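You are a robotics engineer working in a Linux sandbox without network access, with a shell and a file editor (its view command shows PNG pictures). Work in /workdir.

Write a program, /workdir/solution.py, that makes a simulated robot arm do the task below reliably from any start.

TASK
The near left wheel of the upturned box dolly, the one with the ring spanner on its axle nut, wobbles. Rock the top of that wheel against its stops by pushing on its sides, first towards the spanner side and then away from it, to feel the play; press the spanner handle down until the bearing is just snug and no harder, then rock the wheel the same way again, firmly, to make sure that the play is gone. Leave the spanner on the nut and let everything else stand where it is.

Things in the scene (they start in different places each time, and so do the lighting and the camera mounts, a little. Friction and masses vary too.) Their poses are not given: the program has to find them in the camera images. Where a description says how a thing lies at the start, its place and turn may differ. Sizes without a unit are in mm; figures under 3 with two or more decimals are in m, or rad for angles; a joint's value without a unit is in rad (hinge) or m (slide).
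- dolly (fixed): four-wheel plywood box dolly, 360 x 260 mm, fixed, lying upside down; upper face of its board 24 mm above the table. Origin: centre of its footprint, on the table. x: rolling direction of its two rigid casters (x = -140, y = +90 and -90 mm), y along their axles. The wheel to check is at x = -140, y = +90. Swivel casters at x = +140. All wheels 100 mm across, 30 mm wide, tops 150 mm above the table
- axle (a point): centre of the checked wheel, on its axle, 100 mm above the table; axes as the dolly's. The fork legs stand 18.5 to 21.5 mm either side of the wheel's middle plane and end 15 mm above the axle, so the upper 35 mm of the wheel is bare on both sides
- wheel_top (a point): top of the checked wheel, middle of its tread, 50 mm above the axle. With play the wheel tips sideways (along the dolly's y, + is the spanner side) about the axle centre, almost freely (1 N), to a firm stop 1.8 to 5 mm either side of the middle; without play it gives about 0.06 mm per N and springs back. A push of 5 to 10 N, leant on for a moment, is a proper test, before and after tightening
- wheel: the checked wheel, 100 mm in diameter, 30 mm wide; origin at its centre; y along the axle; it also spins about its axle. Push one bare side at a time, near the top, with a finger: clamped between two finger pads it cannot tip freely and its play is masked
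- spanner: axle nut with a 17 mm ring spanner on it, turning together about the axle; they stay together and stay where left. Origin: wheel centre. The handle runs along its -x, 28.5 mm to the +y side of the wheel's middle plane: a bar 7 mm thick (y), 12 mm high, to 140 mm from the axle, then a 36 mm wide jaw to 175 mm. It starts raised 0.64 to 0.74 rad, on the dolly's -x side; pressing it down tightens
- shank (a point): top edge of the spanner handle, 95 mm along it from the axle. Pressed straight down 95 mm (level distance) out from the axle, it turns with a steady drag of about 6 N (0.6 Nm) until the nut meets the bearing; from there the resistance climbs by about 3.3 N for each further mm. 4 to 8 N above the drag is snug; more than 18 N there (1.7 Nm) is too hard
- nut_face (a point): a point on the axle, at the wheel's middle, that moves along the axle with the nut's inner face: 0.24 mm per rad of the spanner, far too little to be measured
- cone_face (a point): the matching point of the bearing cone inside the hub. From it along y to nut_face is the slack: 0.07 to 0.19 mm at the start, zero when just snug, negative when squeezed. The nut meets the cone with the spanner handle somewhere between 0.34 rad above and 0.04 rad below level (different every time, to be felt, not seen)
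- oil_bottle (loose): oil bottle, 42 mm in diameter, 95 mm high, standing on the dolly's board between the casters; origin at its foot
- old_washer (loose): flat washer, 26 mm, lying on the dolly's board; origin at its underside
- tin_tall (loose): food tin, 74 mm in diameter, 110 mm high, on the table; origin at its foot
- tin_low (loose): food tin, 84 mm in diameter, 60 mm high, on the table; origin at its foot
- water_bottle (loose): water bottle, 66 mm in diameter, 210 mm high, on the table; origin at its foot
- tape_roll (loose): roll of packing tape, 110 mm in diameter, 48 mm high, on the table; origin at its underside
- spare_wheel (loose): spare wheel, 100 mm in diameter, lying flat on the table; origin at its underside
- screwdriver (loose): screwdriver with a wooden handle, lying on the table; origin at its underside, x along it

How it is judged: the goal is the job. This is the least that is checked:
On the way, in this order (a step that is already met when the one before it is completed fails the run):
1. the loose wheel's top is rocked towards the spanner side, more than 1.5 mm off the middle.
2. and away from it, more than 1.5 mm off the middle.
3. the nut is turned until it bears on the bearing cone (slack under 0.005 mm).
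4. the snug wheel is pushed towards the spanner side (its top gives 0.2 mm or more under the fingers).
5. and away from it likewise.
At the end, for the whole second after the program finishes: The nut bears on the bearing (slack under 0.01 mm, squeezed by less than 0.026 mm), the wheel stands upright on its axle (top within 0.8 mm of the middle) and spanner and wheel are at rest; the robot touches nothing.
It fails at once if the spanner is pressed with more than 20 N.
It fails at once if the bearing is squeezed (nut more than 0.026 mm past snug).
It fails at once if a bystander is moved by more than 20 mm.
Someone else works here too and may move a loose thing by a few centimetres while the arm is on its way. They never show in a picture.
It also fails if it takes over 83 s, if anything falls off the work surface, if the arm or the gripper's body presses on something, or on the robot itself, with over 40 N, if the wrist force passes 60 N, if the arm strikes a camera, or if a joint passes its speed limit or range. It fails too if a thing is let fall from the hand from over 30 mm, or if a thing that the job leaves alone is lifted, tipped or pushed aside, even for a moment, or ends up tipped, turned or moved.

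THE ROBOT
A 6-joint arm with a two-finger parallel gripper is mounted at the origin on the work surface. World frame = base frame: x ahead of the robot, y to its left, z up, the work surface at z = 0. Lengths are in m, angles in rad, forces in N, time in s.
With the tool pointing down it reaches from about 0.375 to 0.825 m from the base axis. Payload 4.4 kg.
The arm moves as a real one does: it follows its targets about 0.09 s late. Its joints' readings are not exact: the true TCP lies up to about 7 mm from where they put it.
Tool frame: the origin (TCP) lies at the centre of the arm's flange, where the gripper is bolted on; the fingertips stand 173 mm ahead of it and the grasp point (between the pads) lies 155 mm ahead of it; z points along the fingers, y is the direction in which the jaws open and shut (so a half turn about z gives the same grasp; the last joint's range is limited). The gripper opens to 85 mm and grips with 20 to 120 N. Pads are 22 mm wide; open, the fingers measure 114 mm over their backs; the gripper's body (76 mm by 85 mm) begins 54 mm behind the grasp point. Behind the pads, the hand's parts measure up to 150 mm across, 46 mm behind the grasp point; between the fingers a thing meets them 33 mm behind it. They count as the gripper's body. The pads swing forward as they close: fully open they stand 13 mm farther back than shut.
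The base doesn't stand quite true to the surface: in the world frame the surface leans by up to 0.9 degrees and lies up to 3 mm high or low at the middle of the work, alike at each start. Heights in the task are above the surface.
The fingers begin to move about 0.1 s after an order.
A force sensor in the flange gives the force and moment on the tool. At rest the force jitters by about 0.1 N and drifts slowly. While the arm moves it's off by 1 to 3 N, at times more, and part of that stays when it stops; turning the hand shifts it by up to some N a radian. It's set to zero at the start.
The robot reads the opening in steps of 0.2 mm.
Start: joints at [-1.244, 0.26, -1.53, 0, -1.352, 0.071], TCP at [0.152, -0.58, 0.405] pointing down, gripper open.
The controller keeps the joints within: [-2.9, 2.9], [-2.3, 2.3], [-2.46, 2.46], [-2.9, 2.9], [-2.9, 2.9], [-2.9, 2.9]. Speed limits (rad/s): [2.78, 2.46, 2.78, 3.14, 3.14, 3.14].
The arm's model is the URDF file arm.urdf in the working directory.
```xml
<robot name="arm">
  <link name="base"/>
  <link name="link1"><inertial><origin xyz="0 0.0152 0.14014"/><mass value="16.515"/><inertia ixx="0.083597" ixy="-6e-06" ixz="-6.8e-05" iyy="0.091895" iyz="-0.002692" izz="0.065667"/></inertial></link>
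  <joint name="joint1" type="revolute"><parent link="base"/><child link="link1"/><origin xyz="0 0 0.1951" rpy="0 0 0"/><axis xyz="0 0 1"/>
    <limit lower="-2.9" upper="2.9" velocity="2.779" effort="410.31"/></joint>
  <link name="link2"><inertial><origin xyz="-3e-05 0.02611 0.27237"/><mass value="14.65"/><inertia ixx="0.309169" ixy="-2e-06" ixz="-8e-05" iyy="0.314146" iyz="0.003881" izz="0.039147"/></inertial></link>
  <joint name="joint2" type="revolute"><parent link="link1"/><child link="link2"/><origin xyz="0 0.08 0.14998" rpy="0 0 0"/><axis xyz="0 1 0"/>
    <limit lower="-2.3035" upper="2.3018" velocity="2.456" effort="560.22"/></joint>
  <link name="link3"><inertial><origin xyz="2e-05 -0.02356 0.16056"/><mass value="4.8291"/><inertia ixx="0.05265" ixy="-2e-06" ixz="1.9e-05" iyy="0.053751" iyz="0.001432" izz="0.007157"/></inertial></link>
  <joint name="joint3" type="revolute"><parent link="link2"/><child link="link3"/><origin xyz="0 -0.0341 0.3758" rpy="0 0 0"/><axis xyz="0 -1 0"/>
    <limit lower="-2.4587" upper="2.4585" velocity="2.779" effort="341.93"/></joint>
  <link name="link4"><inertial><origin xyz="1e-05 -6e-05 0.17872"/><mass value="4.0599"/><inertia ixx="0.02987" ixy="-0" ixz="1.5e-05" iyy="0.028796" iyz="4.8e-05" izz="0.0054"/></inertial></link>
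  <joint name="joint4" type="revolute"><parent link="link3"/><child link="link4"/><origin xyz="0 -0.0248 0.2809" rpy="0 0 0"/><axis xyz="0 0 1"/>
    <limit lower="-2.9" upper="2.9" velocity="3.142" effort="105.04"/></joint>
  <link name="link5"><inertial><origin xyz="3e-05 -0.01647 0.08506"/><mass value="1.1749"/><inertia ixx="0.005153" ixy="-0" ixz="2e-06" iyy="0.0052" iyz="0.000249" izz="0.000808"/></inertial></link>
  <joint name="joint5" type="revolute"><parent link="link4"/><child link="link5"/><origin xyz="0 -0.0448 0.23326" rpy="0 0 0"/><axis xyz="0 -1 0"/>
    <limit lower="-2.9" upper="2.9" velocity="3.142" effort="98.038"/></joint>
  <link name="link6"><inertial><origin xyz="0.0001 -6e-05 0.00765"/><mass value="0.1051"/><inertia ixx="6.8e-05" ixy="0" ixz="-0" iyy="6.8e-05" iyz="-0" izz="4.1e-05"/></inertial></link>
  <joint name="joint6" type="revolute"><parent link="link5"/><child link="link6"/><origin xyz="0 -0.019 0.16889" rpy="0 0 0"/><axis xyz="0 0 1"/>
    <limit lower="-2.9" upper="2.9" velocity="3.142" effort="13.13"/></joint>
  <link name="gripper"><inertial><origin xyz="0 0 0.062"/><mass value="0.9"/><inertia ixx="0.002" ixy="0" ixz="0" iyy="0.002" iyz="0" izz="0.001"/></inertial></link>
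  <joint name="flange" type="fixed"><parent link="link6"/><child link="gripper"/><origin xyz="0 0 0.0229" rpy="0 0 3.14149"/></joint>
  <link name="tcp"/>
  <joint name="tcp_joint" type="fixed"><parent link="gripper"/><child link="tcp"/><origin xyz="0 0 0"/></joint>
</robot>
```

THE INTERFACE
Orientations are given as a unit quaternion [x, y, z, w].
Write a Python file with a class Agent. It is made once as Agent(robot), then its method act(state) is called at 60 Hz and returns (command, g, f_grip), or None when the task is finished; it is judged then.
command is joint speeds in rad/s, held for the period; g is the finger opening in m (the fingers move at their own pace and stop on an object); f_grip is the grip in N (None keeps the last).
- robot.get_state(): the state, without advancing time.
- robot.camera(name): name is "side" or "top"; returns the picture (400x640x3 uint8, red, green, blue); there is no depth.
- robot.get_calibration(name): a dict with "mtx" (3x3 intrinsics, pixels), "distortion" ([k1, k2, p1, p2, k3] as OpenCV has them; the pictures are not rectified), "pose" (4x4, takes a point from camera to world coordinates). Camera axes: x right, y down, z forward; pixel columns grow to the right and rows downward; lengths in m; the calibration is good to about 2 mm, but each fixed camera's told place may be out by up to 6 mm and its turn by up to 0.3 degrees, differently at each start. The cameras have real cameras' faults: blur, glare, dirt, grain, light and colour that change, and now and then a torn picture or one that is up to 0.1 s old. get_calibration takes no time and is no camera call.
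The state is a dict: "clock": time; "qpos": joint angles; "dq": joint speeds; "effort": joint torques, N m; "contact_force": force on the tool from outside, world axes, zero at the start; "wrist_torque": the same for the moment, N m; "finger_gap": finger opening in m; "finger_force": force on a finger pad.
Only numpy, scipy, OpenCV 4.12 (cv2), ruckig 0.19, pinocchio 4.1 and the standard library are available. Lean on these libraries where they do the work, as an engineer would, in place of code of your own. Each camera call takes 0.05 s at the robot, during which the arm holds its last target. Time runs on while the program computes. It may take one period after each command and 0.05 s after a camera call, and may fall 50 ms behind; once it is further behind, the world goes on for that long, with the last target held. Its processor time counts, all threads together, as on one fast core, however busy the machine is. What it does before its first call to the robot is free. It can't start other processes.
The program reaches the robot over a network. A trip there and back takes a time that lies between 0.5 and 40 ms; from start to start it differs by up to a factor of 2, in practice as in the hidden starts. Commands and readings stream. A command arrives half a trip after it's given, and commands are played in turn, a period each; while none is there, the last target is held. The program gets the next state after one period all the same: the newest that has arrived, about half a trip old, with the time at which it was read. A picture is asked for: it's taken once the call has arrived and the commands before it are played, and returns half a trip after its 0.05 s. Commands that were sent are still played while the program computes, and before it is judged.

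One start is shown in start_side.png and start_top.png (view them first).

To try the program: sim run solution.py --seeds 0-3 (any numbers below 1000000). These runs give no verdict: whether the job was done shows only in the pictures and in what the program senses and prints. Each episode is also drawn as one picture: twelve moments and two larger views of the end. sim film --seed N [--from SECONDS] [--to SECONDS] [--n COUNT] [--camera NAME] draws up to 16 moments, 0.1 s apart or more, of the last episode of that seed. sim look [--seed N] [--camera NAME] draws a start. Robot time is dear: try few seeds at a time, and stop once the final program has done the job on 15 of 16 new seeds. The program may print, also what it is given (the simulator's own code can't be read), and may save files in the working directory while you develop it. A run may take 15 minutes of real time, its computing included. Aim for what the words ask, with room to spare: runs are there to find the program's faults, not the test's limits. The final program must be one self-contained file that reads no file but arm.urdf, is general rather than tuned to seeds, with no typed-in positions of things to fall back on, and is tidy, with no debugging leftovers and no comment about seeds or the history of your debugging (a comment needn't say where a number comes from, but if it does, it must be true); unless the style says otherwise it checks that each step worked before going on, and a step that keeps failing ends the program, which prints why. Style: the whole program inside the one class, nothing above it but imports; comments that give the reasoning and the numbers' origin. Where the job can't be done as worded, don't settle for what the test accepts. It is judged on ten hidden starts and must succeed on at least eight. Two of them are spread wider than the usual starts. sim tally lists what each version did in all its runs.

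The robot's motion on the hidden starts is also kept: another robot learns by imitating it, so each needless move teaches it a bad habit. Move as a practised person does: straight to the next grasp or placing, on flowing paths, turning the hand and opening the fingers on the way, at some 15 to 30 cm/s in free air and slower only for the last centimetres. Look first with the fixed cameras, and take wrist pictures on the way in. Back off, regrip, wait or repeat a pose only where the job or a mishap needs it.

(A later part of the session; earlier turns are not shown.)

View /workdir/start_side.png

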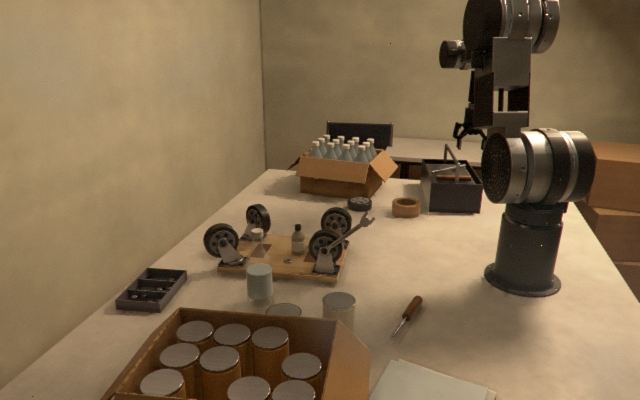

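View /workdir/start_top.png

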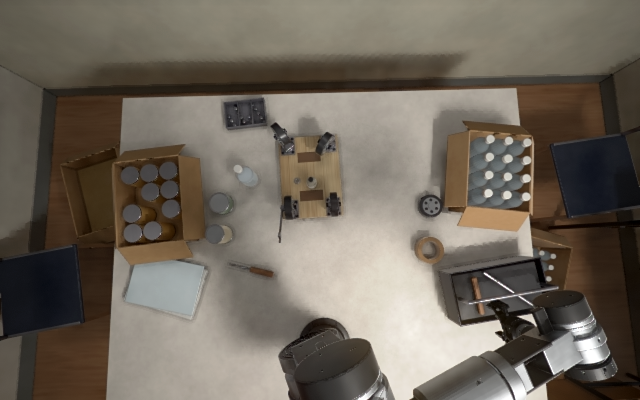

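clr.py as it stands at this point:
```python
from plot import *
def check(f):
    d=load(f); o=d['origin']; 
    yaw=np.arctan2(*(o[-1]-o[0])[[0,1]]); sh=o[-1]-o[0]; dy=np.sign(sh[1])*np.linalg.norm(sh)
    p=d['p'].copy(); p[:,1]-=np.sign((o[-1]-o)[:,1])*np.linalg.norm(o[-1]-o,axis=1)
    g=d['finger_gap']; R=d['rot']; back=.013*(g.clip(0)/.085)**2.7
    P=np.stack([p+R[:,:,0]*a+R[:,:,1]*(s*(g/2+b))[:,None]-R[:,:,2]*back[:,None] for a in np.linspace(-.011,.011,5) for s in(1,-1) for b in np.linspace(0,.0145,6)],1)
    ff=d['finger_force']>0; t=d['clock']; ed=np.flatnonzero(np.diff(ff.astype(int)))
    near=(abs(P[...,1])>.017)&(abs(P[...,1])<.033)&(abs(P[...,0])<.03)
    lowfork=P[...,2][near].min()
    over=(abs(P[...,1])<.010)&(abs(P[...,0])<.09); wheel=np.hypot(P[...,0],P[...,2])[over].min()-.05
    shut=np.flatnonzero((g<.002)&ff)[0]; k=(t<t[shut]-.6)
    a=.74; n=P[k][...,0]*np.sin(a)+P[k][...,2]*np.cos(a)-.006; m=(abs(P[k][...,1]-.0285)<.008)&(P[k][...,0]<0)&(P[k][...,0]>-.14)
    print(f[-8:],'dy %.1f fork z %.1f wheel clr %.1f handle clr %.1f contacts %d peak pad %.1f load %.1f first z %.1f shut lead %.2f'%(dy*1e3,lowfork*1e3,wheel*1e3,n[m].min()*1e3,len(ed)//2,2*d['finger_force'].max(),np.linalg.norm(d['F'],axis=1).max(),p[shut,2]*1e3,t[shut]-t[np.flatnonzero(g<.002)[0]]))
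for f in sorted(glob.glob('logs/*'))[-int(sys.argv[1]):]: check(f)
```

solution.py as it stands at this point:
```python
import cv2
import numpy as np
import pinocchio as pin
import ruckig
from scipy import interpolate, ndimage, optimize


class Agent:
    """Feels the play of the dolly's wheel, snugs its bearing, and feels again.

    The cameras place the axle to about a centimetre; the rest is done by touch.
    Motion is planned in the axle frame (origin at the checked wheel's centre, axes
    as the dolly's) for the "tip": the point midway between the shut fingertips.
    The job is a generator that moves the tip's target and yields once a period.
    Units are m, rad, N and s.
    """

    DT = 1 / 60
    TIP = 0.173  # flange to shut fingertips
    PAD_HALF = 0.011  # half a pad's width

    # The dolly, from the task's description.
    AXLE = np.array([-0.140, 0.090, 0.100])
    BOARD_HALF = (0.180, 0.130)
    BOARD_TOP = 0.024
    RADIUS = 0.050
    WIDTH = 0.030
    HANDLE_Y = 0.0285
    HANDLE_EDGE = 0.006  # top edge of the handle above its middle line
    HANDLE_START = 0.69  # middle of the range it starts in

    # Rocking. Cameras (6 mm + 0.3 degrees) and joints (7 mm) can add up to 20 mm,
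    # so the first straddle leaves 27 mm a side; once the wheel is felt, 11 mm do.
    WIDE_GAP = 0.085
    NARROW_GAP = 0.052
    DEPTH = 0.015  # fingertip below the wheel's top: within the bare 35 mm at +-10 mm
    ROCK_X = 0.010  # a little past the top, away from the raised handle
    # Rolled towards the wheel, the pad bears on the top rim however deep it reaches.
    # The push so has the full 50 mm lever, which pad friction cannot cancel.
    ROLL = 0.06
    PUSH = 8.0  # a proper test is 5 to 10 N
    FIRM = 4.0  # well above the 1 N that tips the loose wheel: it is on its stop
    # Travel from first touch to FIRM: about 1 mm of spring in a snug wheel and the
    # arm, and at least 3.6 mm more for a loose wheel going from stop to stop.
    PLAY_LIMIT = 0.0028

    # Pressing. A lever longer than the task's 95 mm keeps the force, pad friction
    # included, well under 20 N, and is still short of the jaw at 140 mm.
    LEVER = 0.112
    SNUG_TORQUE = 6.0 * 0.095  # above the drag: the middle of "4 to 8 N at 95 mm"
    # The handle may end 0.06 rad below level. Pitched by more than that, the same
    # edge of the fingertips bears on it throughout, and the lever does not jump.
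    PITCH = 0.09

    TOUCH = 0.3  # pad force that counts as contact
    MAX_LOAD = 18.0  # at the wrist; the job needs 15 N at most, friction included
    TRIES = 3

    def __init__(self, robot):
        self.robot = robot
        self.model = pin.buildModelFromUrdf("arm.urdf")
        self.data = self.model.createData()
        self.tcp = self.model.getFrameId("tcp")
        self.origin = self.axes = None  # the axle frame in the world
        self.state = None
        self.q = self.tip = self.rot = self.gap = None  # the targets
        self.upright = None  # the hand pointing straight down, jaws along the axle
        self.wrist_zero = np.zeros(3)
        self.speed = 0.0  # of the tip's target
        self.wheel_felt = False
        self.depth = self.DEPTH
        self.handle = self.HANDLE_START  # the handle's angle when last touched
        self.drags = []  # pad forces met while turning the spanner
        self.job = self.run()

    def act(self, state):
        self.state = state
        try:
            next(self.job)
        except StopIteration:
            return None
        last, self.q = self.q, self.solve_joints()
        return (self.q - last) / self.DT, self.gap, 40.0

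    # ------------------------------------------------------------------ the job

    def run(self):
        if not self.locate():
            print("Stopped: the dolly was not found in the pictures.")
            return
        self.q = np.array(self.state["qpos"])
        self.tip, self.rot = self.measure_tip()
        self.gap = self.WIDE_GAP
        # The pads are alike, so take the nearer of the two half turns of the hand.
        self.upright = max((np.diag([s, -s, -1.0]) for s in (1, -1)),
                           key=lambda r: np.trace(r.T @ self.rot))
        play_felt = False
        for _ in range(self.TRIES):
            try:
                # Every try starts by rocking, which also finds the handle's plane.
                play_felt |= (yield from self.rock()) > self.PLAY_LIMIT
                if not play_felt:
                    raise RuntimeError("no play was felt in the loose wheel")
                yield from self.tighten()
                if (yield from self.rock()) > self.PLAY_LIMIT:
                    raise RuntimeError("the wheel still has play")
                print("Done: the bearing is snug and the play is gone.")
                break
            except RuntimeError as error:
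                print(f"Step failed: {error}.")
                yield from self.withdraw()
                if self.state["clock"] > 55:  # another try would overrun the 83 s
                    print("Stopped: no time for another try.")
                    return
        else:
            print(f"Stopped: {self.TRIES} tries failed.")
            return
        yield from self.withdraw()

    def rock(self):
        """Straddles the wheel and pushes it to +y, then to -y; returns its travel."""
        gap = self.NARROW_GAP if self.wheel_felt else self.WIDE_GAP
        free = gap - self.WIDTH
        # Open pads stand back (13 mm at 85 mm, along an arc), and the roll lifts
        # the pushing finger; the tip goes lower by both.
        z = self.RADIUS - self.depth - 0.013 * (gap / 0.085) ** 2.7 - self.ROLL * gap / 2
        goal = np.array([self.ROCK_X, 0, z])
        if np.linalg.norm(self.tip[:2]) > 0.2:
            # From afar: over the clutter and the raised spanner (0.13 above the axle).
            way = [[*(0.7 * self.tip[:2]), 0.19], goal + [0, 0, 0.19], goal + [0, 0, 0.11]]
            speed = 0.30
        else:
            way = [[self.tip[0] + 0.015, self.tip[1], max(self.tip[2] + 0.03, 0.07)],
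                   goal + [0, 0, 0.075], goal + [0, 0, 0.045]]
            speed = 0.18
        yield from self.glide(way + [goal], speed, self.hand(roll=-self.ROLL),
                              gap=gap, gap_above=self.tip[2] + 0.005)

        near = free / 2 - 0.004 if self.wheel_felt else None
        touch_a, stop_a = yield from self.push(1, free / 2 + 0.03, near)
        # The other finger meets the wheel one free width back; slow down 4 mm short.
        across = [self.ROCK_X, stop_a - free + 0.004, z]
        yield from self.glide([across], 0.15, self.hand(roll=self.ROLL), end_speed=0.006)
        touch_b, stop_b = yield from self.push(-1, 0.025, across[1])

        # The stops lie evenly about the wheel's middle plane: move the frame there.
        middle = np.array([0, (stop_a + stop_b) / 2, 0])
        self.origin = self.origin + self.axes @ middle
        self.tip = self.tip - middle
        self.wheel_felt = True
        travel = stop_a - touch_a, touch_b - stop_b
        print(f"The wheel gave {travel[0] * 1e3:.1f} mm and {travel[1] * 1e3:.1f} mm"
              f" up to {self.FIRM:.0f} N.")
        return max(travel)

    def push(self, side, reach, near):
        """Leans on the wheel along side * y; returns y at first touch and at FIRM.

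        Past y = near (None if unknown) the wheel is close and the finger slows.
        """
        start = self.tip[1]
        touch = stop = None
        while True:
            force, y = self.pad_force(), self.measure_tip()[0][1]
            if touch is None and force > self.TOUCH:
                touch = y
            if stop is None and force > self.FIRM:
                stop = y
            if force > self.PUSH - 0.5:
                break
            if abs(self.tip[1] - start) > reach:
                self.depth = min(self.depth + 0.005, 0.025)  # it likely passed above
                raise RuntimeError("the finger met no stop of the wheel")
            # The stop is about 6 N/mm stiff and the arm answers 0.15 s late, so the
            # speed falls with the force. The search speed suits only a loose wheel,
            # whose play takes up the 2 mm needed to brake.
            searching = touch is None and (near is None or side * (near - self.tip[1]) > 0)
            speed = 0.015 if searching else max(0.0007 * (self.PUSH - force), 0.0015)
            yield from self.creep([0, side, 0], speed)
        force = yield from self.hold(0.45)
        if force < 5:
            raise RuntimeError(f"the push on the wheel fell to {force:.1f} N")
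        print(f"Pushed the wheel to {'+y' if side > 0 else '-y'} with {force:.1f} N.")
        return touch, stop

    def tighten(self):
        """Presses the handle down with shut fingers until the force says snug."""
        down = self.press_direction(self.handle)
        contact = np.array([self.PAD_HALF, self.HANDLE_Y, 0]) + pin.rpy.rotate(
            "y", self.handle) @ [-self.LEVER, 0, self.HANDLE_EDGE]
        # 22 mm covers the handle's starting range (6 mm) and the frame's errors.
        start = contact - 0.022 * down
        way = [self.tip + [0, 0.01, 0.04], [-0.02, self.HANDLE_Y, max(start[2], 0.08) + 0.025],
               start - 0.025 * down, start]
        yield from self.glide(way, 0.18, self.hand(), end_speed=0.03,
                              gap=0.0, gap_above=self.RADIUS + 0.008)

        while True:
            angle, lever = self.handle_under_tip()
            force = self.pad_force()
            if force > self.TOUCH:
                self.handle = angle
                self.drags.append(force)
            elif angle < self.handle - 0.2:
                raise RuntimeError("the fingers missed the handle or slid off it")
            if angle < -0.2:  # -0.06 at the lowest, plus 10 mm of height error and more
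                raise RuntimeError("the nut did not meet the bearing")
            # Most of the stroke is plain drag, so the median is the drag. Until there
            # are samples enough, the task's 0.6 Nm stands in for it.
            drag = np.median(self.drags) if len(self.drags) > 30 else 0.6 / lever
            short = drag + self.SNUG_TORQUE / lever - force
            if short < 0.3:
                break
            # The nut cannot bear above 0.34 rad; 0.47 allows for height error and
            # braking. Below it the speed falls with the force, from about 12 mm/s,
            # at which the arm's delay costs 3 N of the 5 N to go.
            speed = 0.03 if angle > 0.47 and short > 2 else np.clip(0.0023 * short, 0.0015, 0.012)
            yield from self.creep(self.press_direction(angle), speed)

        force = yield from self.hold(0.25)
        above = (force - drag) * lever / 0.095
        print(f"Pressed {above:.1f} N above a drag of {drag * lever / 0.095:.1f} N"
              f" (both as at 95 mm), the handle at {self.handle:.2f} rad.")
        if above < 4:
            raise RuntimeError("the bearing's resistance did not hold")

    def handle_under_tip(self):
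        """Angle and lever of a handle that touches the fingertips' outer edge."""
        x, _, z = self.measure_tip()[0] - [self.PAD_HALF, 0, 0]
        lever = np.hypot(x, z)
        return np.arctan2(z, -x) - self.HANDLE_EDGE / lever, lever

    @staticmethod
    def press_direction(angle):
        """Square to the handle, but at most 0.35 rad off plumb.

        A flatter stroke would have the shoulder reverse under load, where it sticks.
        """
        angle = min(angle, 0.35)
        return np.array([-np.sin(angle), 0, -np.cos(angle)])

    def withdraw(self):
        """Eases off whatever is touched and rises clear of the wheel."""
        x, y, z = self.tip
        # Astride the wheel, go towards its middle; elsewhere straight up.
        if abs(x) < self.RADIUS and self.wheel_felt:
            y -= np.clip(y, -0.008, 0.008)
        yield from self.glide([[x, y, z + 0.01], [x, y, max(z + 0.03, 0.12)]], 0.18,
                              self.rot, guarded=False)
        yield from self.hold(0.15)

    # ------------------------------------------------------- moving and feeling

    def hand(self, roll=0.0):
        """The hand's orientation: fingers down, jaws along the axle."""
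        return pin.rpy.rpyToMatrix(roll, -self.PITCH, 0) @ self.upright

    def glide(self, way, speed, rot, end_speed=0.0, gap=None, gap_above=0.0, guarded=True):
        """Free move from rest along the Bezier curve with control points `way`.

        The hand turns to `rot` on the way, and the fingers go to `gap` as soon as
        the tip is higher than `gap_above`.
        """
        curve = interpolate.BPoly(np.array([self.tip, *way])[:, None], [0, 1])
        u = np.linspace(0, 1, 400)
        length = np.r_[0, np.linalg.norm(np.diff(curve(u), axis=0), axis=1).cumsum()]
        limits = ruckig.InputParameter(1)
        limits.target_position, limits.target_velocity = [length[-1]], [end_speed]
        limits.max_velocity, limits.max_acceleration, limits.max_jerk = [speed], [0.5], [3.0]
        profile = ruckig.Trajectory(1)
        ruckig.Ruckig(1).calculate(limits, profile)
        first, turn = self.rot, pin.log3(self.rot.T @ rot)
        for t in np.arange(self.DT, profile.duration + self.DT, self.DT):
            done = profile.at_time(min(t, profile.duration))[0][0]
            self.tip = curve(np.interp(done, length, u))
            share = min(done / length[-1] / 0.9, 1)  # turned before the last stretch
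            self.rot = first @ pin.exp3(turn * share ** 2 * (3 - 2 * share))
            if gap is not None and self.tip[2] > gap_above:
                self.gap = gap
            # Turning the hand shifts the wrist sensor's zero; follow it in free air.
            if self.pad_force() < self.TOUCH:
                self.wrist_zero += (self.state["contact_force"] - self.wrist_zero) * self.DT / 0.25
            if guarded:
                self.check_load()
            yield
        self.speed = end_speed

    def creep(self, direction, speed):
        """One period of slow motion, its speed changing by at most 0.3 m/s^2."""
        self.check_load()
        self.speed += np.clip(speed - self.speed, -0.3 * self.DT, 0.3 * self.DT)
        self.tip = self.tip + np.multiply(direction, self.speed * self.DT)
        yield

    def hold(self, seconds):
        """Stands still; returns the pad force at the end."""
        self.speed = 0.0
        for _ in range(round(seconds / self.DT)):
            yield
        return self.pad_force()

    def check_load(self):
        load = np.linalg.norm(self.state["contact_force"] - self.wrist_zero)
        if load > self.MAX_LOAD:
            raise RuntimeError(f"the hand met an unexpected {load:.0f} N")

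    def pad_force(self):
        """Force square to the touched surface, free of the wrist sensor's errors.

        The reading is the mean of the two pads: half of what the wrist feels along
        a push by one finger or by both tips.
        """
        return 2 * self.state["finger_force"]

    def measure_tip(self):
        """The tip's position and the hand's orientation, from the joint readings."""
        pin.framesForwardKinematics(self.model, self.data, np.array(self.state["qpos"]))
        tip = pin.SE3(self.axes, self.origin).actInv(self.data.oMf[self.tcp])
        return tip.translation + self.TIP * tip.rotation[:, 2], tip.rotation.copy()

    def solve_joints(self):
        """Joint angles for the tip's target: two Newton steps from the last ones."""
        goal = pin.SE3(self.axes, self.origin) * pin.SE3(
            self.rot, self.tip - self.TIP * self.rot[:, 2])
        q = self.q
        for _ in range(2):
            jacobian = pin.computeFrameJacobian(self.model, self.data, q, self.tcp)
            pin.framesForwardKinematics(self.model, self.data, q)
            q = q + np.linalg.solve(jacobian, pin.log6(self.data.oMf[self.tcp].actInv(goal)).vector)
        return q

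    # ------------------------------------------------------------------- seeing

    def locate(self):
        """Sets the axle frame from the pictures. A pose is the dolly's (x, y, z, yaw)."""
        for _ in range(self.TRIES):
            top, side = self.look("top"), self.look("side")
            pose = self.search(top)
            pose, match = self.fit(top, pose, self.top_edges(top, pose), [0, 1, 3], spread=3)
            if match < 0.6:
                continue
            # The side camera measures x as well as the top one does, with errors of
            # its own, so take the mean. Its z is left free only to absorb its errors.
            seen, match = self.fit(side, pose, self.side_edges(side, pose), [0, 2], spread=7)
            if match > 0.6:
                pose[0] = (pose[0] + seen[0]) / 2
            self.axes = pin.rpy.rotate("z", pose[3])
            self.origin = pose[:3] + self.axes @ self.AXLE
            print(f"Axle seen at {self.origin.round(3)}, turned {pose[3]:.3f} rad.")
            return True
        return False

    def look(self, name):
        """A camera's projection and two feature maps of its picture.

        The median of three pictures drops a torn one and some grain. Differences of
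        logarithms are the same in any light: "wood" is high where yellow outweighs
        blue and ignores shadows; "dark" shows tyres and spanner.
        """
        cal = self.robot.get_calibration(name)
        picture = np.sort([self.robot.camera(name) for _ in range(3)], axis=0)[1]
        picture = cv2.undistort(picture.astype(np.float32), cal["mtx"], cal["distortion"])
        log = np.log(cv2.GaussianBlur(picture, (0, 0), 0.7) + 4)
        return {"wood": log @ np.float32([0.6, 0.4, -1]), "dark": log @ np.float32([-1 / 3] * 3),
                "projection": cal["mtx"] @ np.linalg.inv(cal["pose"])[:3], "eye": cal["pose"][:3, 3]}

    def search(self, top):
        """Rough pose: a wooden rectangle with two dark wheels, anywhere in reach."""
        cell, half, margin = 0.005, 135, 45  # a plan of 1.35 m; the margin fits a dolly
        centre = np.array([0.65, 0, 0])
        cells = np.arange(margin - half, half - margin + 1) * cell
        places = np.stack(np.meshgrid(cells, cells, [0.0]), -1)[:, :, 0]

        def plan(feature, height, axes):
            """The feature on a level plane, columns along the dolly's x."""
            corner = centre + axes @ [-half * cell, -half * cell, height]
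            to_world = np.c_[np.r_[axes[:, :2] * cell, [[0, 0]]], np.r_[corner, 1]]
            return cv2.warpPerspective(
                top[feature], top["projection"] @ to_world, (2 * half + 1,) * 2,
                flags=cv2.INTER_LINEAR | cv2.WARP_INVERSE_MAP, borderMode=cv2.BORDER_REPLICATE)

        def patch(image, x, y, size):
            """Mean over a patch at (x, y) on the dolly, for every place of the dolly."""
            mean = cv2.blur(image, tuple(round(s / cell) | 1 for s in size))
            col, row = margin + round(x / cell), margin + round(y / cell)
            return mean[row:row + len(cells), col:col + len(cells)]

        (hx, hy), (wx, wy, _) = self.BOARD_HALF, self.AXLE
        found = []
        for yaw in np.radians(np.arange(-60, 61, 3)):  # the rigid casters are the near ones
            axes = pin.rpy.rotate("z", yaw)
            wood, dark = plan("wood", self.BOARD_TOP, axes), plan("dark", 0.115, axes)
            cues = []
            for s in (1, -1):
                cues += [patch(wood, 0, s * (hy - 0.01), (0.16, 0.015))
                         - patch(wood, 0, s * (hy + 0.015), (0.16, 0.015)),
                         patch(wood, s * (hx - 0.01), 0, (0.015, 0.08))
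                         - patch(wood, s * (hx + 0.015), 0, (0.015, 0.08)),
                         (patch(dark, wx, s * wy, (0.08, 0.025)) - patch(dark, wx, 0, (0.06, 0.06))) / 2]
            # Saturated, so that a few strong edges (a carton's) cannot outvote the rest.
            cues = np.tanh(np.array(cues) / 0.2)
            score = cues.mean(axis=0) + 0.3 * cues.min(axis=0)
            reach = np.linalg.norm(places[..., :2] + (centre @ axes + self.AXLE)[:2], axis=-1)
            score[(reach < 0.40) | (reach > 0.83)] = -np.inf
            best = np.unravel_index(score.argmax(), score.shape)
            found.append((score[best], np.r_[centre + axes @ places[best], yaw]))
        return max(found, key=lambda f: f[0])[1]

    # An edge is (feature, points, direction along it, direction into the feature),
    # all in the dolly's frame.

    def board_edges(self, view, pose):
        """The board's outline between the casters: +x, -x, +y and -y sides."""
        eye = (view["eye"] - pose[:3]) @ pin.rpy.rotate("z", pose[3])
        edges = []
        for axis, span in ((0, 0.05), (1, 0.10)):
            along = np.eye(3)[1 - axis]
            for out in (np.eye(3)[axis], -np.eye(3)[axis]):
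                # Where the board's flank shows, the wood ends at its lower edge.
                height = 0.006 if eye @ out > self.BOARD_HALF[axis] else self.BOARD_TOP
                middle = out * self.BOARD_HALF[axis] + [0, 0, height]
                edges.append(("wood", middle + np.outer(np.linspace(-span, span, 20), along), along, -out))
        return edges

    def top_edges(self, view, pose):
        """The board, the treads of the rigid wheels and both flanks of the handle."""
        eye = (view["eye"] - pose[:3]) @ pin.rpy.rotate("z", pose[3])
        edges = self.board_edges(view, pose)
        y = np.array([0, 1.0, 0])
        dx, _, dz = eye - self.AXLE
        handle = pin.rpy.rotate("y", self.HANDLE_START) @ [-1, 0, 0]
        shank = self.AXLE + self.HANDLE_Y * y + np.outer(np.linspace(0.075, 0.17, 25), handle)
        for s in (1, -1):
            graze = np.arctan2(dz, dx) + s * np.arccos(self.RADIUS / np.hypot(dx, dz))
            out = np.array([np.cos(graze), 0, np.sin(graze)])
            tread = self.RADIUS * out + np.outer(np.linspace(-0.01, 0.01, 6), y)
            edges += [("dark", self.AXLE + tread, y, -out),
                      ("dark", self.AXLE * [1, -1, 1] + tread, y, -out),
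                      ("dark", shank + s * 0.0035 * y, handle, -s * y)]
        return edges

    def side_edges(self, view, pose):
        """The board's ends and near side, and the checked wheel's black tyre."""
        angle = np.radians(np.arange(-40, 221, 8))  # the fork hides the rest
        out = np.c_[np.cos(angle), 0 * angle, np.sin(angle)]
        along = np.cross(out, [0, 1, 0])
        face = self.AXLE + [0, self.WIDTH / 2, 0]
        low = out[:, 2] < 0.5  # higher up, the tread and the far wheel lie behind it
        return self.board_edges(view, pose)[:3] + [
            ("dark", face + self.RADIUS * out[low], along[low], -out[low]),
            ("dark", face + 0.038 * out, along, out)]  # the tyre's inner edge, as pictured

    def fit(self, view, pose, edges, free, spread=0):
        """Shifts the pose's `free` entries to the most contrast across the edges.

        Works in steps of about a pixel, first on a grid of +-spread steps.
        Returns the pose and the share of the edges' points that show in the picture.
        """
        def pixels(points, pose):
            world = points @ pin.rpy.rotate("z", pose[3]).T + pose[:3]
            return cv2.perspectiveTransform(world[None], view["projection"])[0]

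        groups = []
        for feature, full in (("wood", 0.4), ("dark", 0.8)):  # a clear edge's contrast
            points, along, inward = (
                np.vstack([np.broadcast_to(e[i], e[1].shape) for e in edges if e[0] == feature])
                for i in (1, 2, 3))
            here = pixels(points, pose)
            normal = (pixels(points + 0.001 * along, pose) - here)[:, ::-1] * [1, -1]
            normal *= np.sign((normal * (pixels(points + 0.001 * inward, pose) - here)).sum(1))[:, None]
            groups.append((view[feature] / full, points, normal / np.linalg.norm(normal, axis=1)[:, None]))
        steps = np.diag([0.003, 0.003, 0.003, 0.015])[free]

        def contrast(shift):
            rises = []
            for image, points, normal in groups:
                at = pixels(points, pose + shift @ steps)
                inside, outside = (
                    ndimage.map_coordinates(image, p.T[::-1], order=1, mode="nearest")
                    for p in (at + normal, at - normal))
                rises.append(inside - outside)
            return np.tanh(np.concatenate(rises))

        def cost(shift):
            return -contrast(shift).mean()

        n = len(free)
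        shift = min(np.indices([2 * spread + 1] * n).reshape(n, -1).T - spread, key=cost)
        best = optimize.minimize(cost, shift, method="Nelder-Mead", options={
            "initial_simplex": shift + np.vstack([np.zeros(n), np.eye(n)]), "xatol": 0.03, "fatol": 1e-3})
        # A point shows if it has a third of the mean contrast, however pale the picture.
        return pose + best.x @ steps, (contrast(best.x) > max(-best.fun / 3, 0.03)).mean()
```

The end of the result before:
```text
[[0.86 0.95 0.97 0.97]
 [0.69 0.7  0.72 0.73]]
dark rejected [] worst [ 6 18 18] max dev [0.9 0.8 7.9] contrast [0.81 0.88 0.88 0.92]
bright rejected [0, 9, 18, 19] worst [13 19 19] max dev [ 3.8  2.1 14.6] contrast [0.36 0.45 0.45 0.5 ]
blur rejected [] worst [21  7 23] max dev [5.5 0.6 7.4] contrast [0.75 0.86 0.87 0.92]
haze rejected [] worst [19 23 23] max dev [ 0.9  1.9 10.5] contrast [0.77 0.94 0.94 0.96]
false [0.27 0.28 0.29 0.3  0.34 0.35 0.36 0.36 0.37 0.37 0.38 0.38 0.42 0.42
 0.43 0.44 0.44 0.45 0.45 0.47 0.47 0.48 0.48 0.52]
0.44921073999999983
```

```bash
cd /workdir; python3 - <<'E'
s=open('solution.py').read()
s=s.replace("""            if match < 0.6:
""","""            if match < 0.6:  # the dolly gives about 0.9, table or clutter up to 0.5
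""")
open('solution.py','w').write(s)
E
cat > endtail.py <<'E'

Base2=Agent
class Agent(Base2):
    def run(self):
        first=np.mean([self.robot.camera('side') for _ in range(2)],0)
        yield from Base2.run(self)
        a=np.mean([self.robot.camera('side') for _ in range(3)],0); yield from self.hold(.8)
        b=np.mean([self.robot.camera('side') for _ in range(3)],0)
        cal=self.robot.get_calibration('side'); u=cal['mtx']@np.linalg.inv(cal['pose'])[:3]@np.r_[self.origin,1]; x,y=(u[:2]/u[2]).astype(int)
        c=lambda i:cv2.resize((i[y-55:y+30,x-30:x+70,::-1]/255)**.7*255,None,fx=4.5,fy=4.5,interpolation=cv2.INTER_CUBIC).clip(0,255)
        cv2.imwrite('end_%d.png'%(time.time()*1000),np.hstack([c(first),c(a),c(b),(128+3*(c(a)-c(b))).clip(0,255)]).astype(np.uint8))
E
cat solution.py devtail.py endtail.py > dev.py; sim run dev.py --seeds 6,18,23 | grep -v drawn; python3 clr.py 3; python3 -c "
import cv2,glob;cv2.imwrite('z.png',cv2.vconcat([cv2.imread(f) for f in sorted(glob.glob('end_*'))]))"; python3 plot.py -1 0 90 z2.png
```

View /workdir/z.png

View /workdir/z2.png

```text
seed 6: ran (23.38 s, 0.24 s of it while the program computed)
  peaks (forces smoothed over 0.04 s; joint_speed as a share of its limit): {'wrist_N': 13.9, 'joint_speed': 0.24}
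  printed:
    Axle seen at [ 0.565 -0.262  0.1  ], turned 0.197 rad.
    Pushed the wheel to +y with 8.0 N.
    Pushed the wheel to -y with 9.0 N.
    The wheel gave 2.6 mm and 5.2 mm up to 4 N.
    Pressed 5.9 N above a drag of 6.3 N (both as at 95 mm), the handle at 0.33 rad.
    Pushed the wheel to +y with 7.8 N.
    Pushed the wheel to -y with 8.1 N.
    The wheel gave 1.2 mm and 1.3 mm up to 4 N.
    Done: the bearing is snug and the play is gone.
seed 18: ran (24.39 s, 0.28 s of it while the program computed)
  peaks (forces smoothed over 0.04 s; joint_speed as a share of its limit): {'wrist_N': 13.31, 'joint_speed': 0.28}
  printed:
    Axle seen at [ 0.534 -0.157  0.1  ], turned -0.265 rad.
    Pushed the wheel to +y with 8.2 N.
    Pushed the wheel to -y with 8.1 N.
    The wheel gave 3.0 mm and 6.4 mm up to 4 N.
    Pressed 5.9 N above a drag of 6.0 N (both as at 95 mm), the handle at 0.25 rad.
    Pushed the wheel to +y with 8.0 N.
    Pushed the wheel to -y with 8.1 N.
    The wheel gave 0.8 mm and 0.7 mm up to 4 N.
    Done: the bearing is snug and the play is gone.
seed 23: ran (28.06 s, 0.23 s of it while the program computed)
  peaks (forces smoothed over 0.04 s; joint_speed as a share of its limit): {'wrist_N': 13.5, 'joint_speed': 0.25}
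  printed:
    Axle seen at [0.657 0.123 0.1  ], turned -0.228 rad.
    Pushed the wheel to +y with 7.8 N.
    Pushed the wheel to -y with 8.0 N.
    The wheel gave 3.5 mm and 7.5 mm up to 4 N.
    Pressed 5.9 N above a drag of 5.9 N (both as at 95 mm), the handle at 0.01 rad.
    Pushed the wheel to +y with 8.0 N.
    Pushed the wheel to -y with 8.0 N.
    The wheel gave 0.7 mm and 0.6 mm up to 4 N.
    Done: the bearing is snug and the play is gone.
3 run
7652.pkl dy -4.0 fork z 28.9 wheel clr 34.8 handle clr 13.0 contacts 5 peak pad 11.0 load 13.8 first z 75.5 shut lead 0.93
0506.pkl dy -6.7 fork z 28.1 wheel clr 31.9 handle clr 15.6 contacts 5 peak pad 10.9 load 13.5 first z 85.3 shut lead 0.57
7587.pkl dy 0.3 fork z 27.2 wheel clr 27.5 handle clr 14.9 contacts 5 peak pad 10.9 load 14.0 first z 77.1 shut lead 0.92
```

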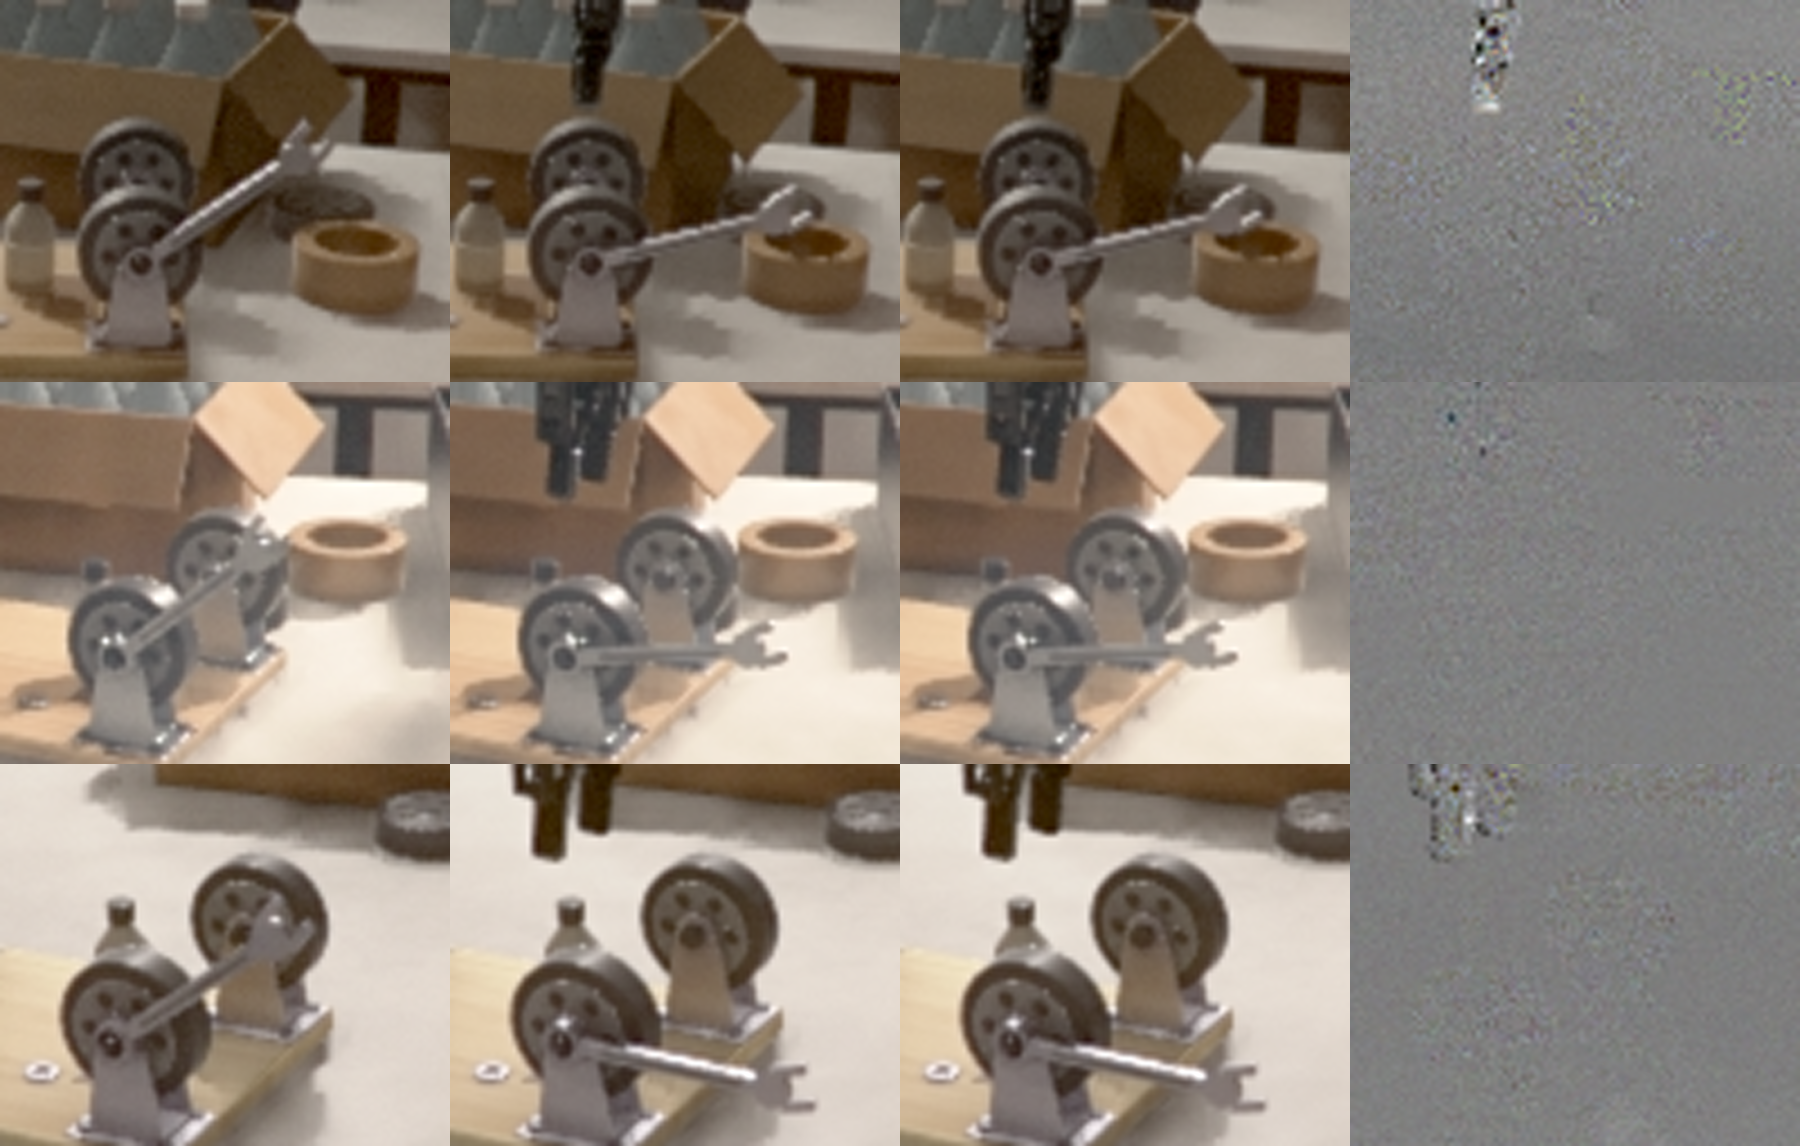

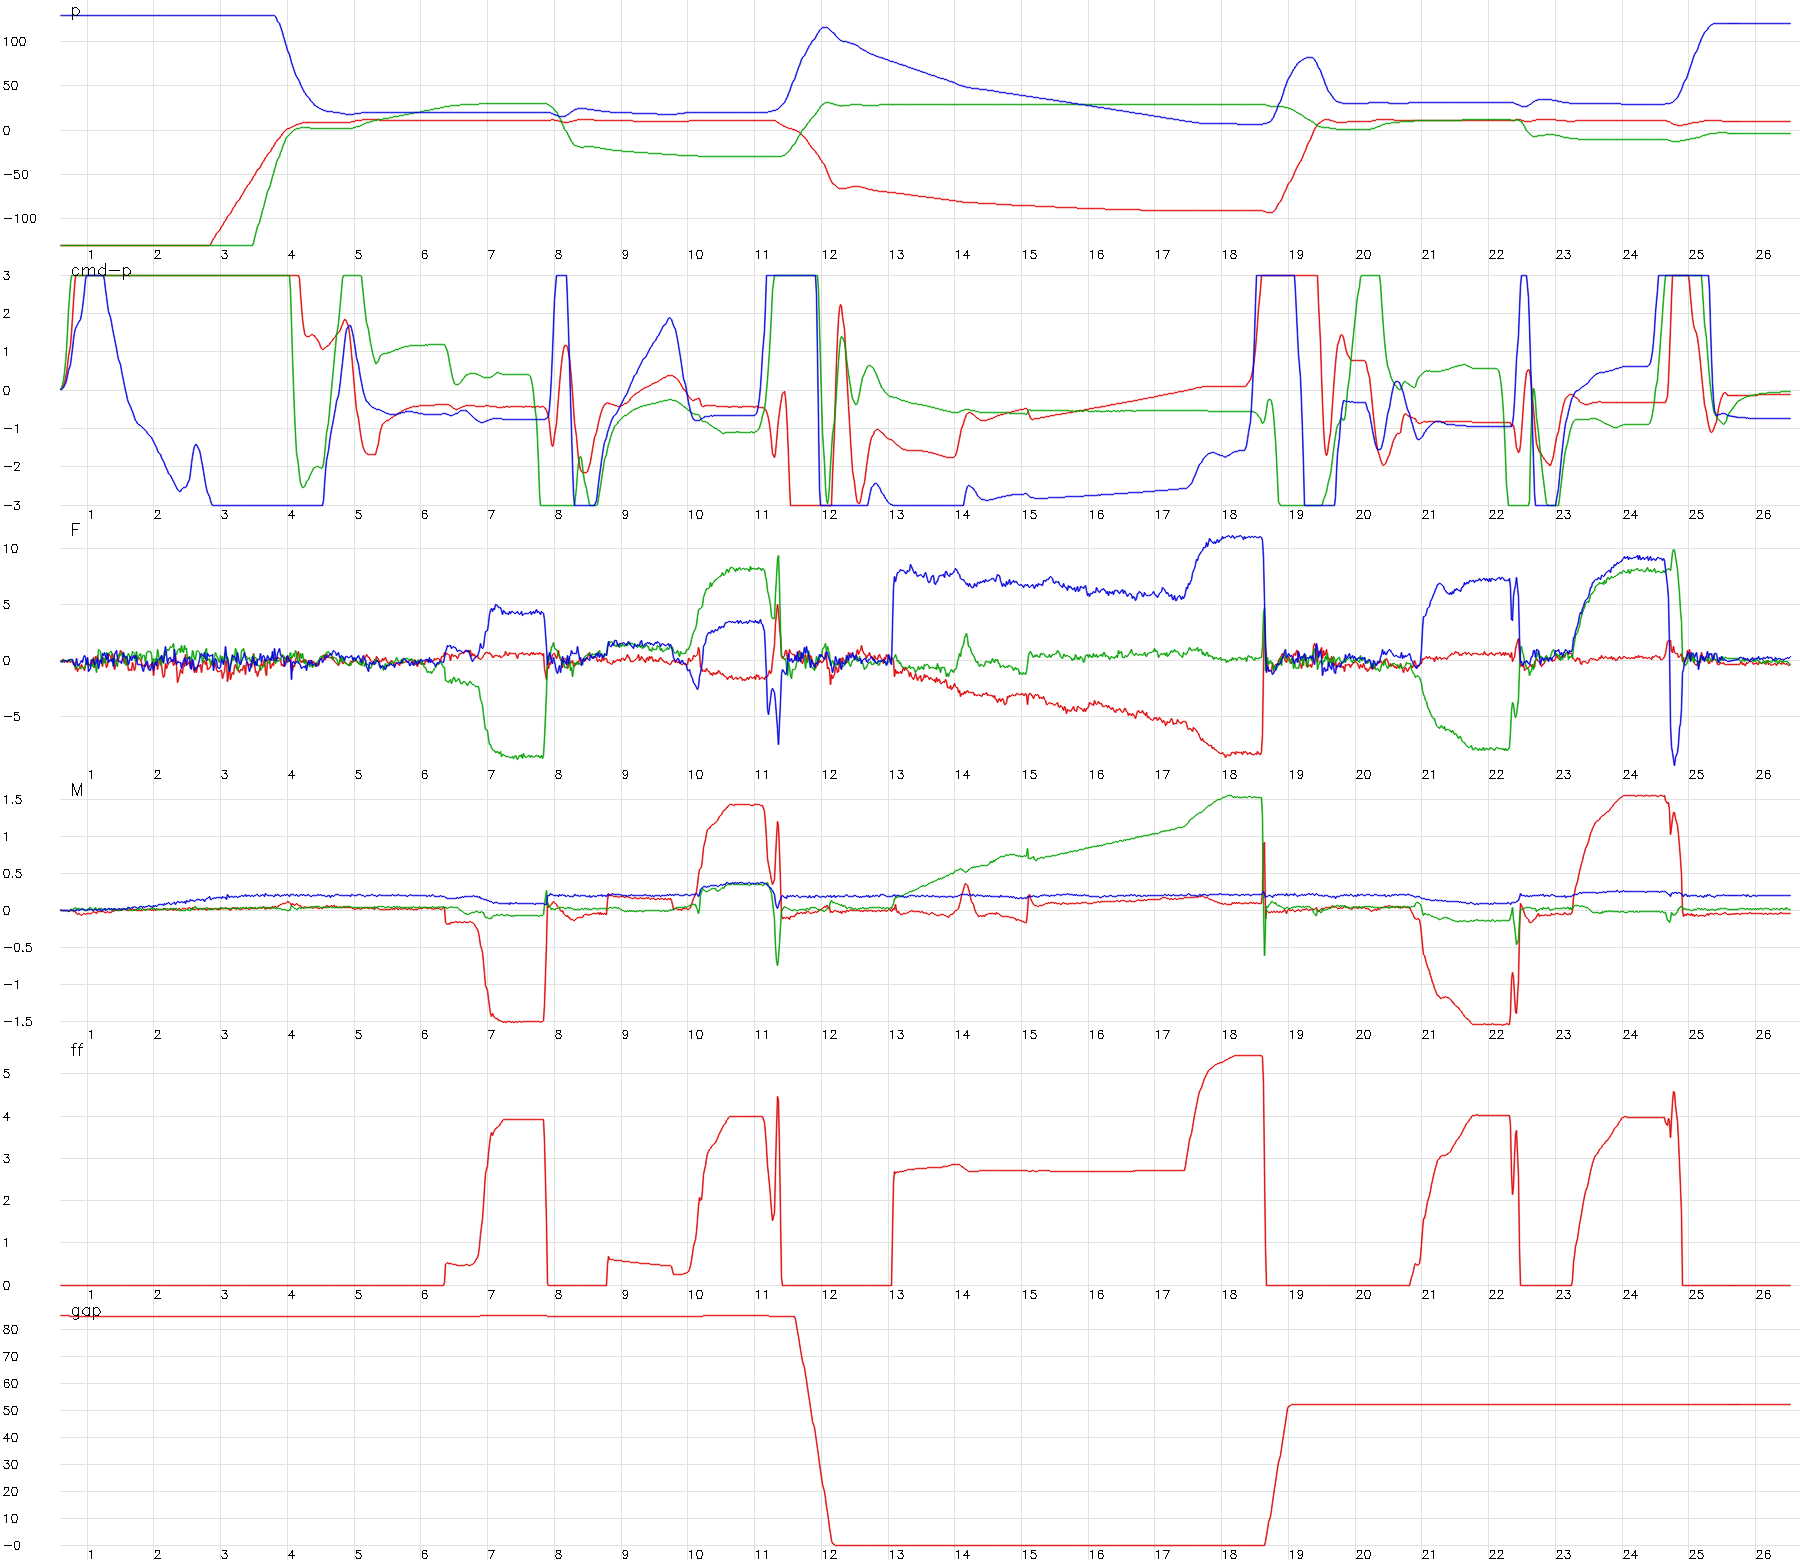

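```bash
cd /workdir; python3 - <<'E'
s=open('solution.py').read()
def rep(a,b):
    global s
    assert s.count(a)==1,a
    s=s.replace(a,b)
rep("""        way = [self.tip + [0, 0.01, 0.04], [-0.02, self.HANDLE_Y, max(start[2], 0.08) + 0.025],
               start - 0.025 * down, start]
""","""        # Sideways off the wheel first, so that the pad does not rub up its rim.
        off = self.tip + [0, (self.gap - self.WIDTH) / 2, 0]
        way = [off, off + [0, 0, 0.05], [-0.02, self.HANDLE_Y, max(start[2], 0.08) + 0.03],
               start - 0.03 * down, start]
""")
rep("""            y -= np.clip(y, -0.008, 0.008)
        yield from self.glide([[x, y, z + 0.01], [x, y, max(z + 0.03, 0.12)]], 0.18,
                              self.rot, guarded=False)
""","""            y = 0.0
        way = [[x, y, z], [x, y, z + 0.01], [x, y, max(z + 0.03, 0.12)]]
        yield from self.glide(way, 0.18, self.rot, guarded=False)
""")
rep("# Astride the wheel, go towards its middle; elsewhere straight up.","# Astride the wheel, go sideways to its middle first; elsewhere straight up.")
rep("MAX_LOAD = 18.0  # at the wrist; the job needs 15 N at most, friction included","MAX_LOAD = 19.0  # at the wrist: the job's 15 N with friction, plus the sensor's error")
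open('solution.py','w').write(s)
E
cat solution.py devtail.py > dev.py; sim run dev.py --seeds 23,15 | grep -v drawn; python3 clr.py 2; python3 plot.py -1 0 90 z2.png
```

View /workdir/z2.png

```text
seed 23: ran (26.96 s, 0.23 s of it while the program computed)
  peaks (forces smoothed over 0.04 s; joint_speed as a share of its limit): {'wrist_N': 13.65, 'joint_speed': 0.25}
  printed:
    Axle seen at [0.657 0.123 0.1  ], turned -0.229 rad.
    Pushed the wheel to +y with 8.0 N.
    Pushed the wheel to -y with 7.9 N.
    The wheel gave 3.5 mm and 7.7 mm up to 4 N.
    Pressed 5.9 N above a drag of 5.9 N (both as at 95 mm), the handle at 0.01 rad.
    Pushed the wheel to +y with 8.0 N.
    Pushed the wheel to -y with 7.9 N.
    The wheel gave 0.7 mm and 0.7 mm up to 4 N.
    Done: the bearing is snug and the play is gone.
seed 15: ran (23.9 s, 0.18 s of it while the program computed)
  peaks (forces smoothed over 0.04 s; joint_speed as a share of its limit): {'wrist_N': 12.9, 'joint_speed': 0.24}
  printed:
    Axle seen at [ 0.629 -0.013  0.1  ], turned -0.273 rad.
    Pushed the wheel to +y with 8.0 N.
    Pushed the wheel to -y with 8.1 N.
    The wheel gave 3.0 mm and 6.1 mm up to 4 N.
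    Pressed 5.8 N above a drag of 5.8 N (both as at 95 mm), the handle at 0.30 rad.
    Pushed the wheel to +y with 7.8 N.
    Pushed the wheel to -y with 8.0 N.
    The wheel gave 0.9 mm and 1.0 mm up to 4 N.
    Done: the bearing is snug and the play is gone.
2 run
2576.pkl dy -5.2 fork z 29.4 wheel clr 33.3 handle clr 16.6 contacts 5 peak pad 10.7 load 13.0 first z 81.0 shut lead 0.73
8405.pkl dy 0.3 fork z 27.2 wheel clr 27.7 handle clr 15.0 contacts 5 peak pad 10.9 load 13.9 first z 77.0 shut lead 0.90
```

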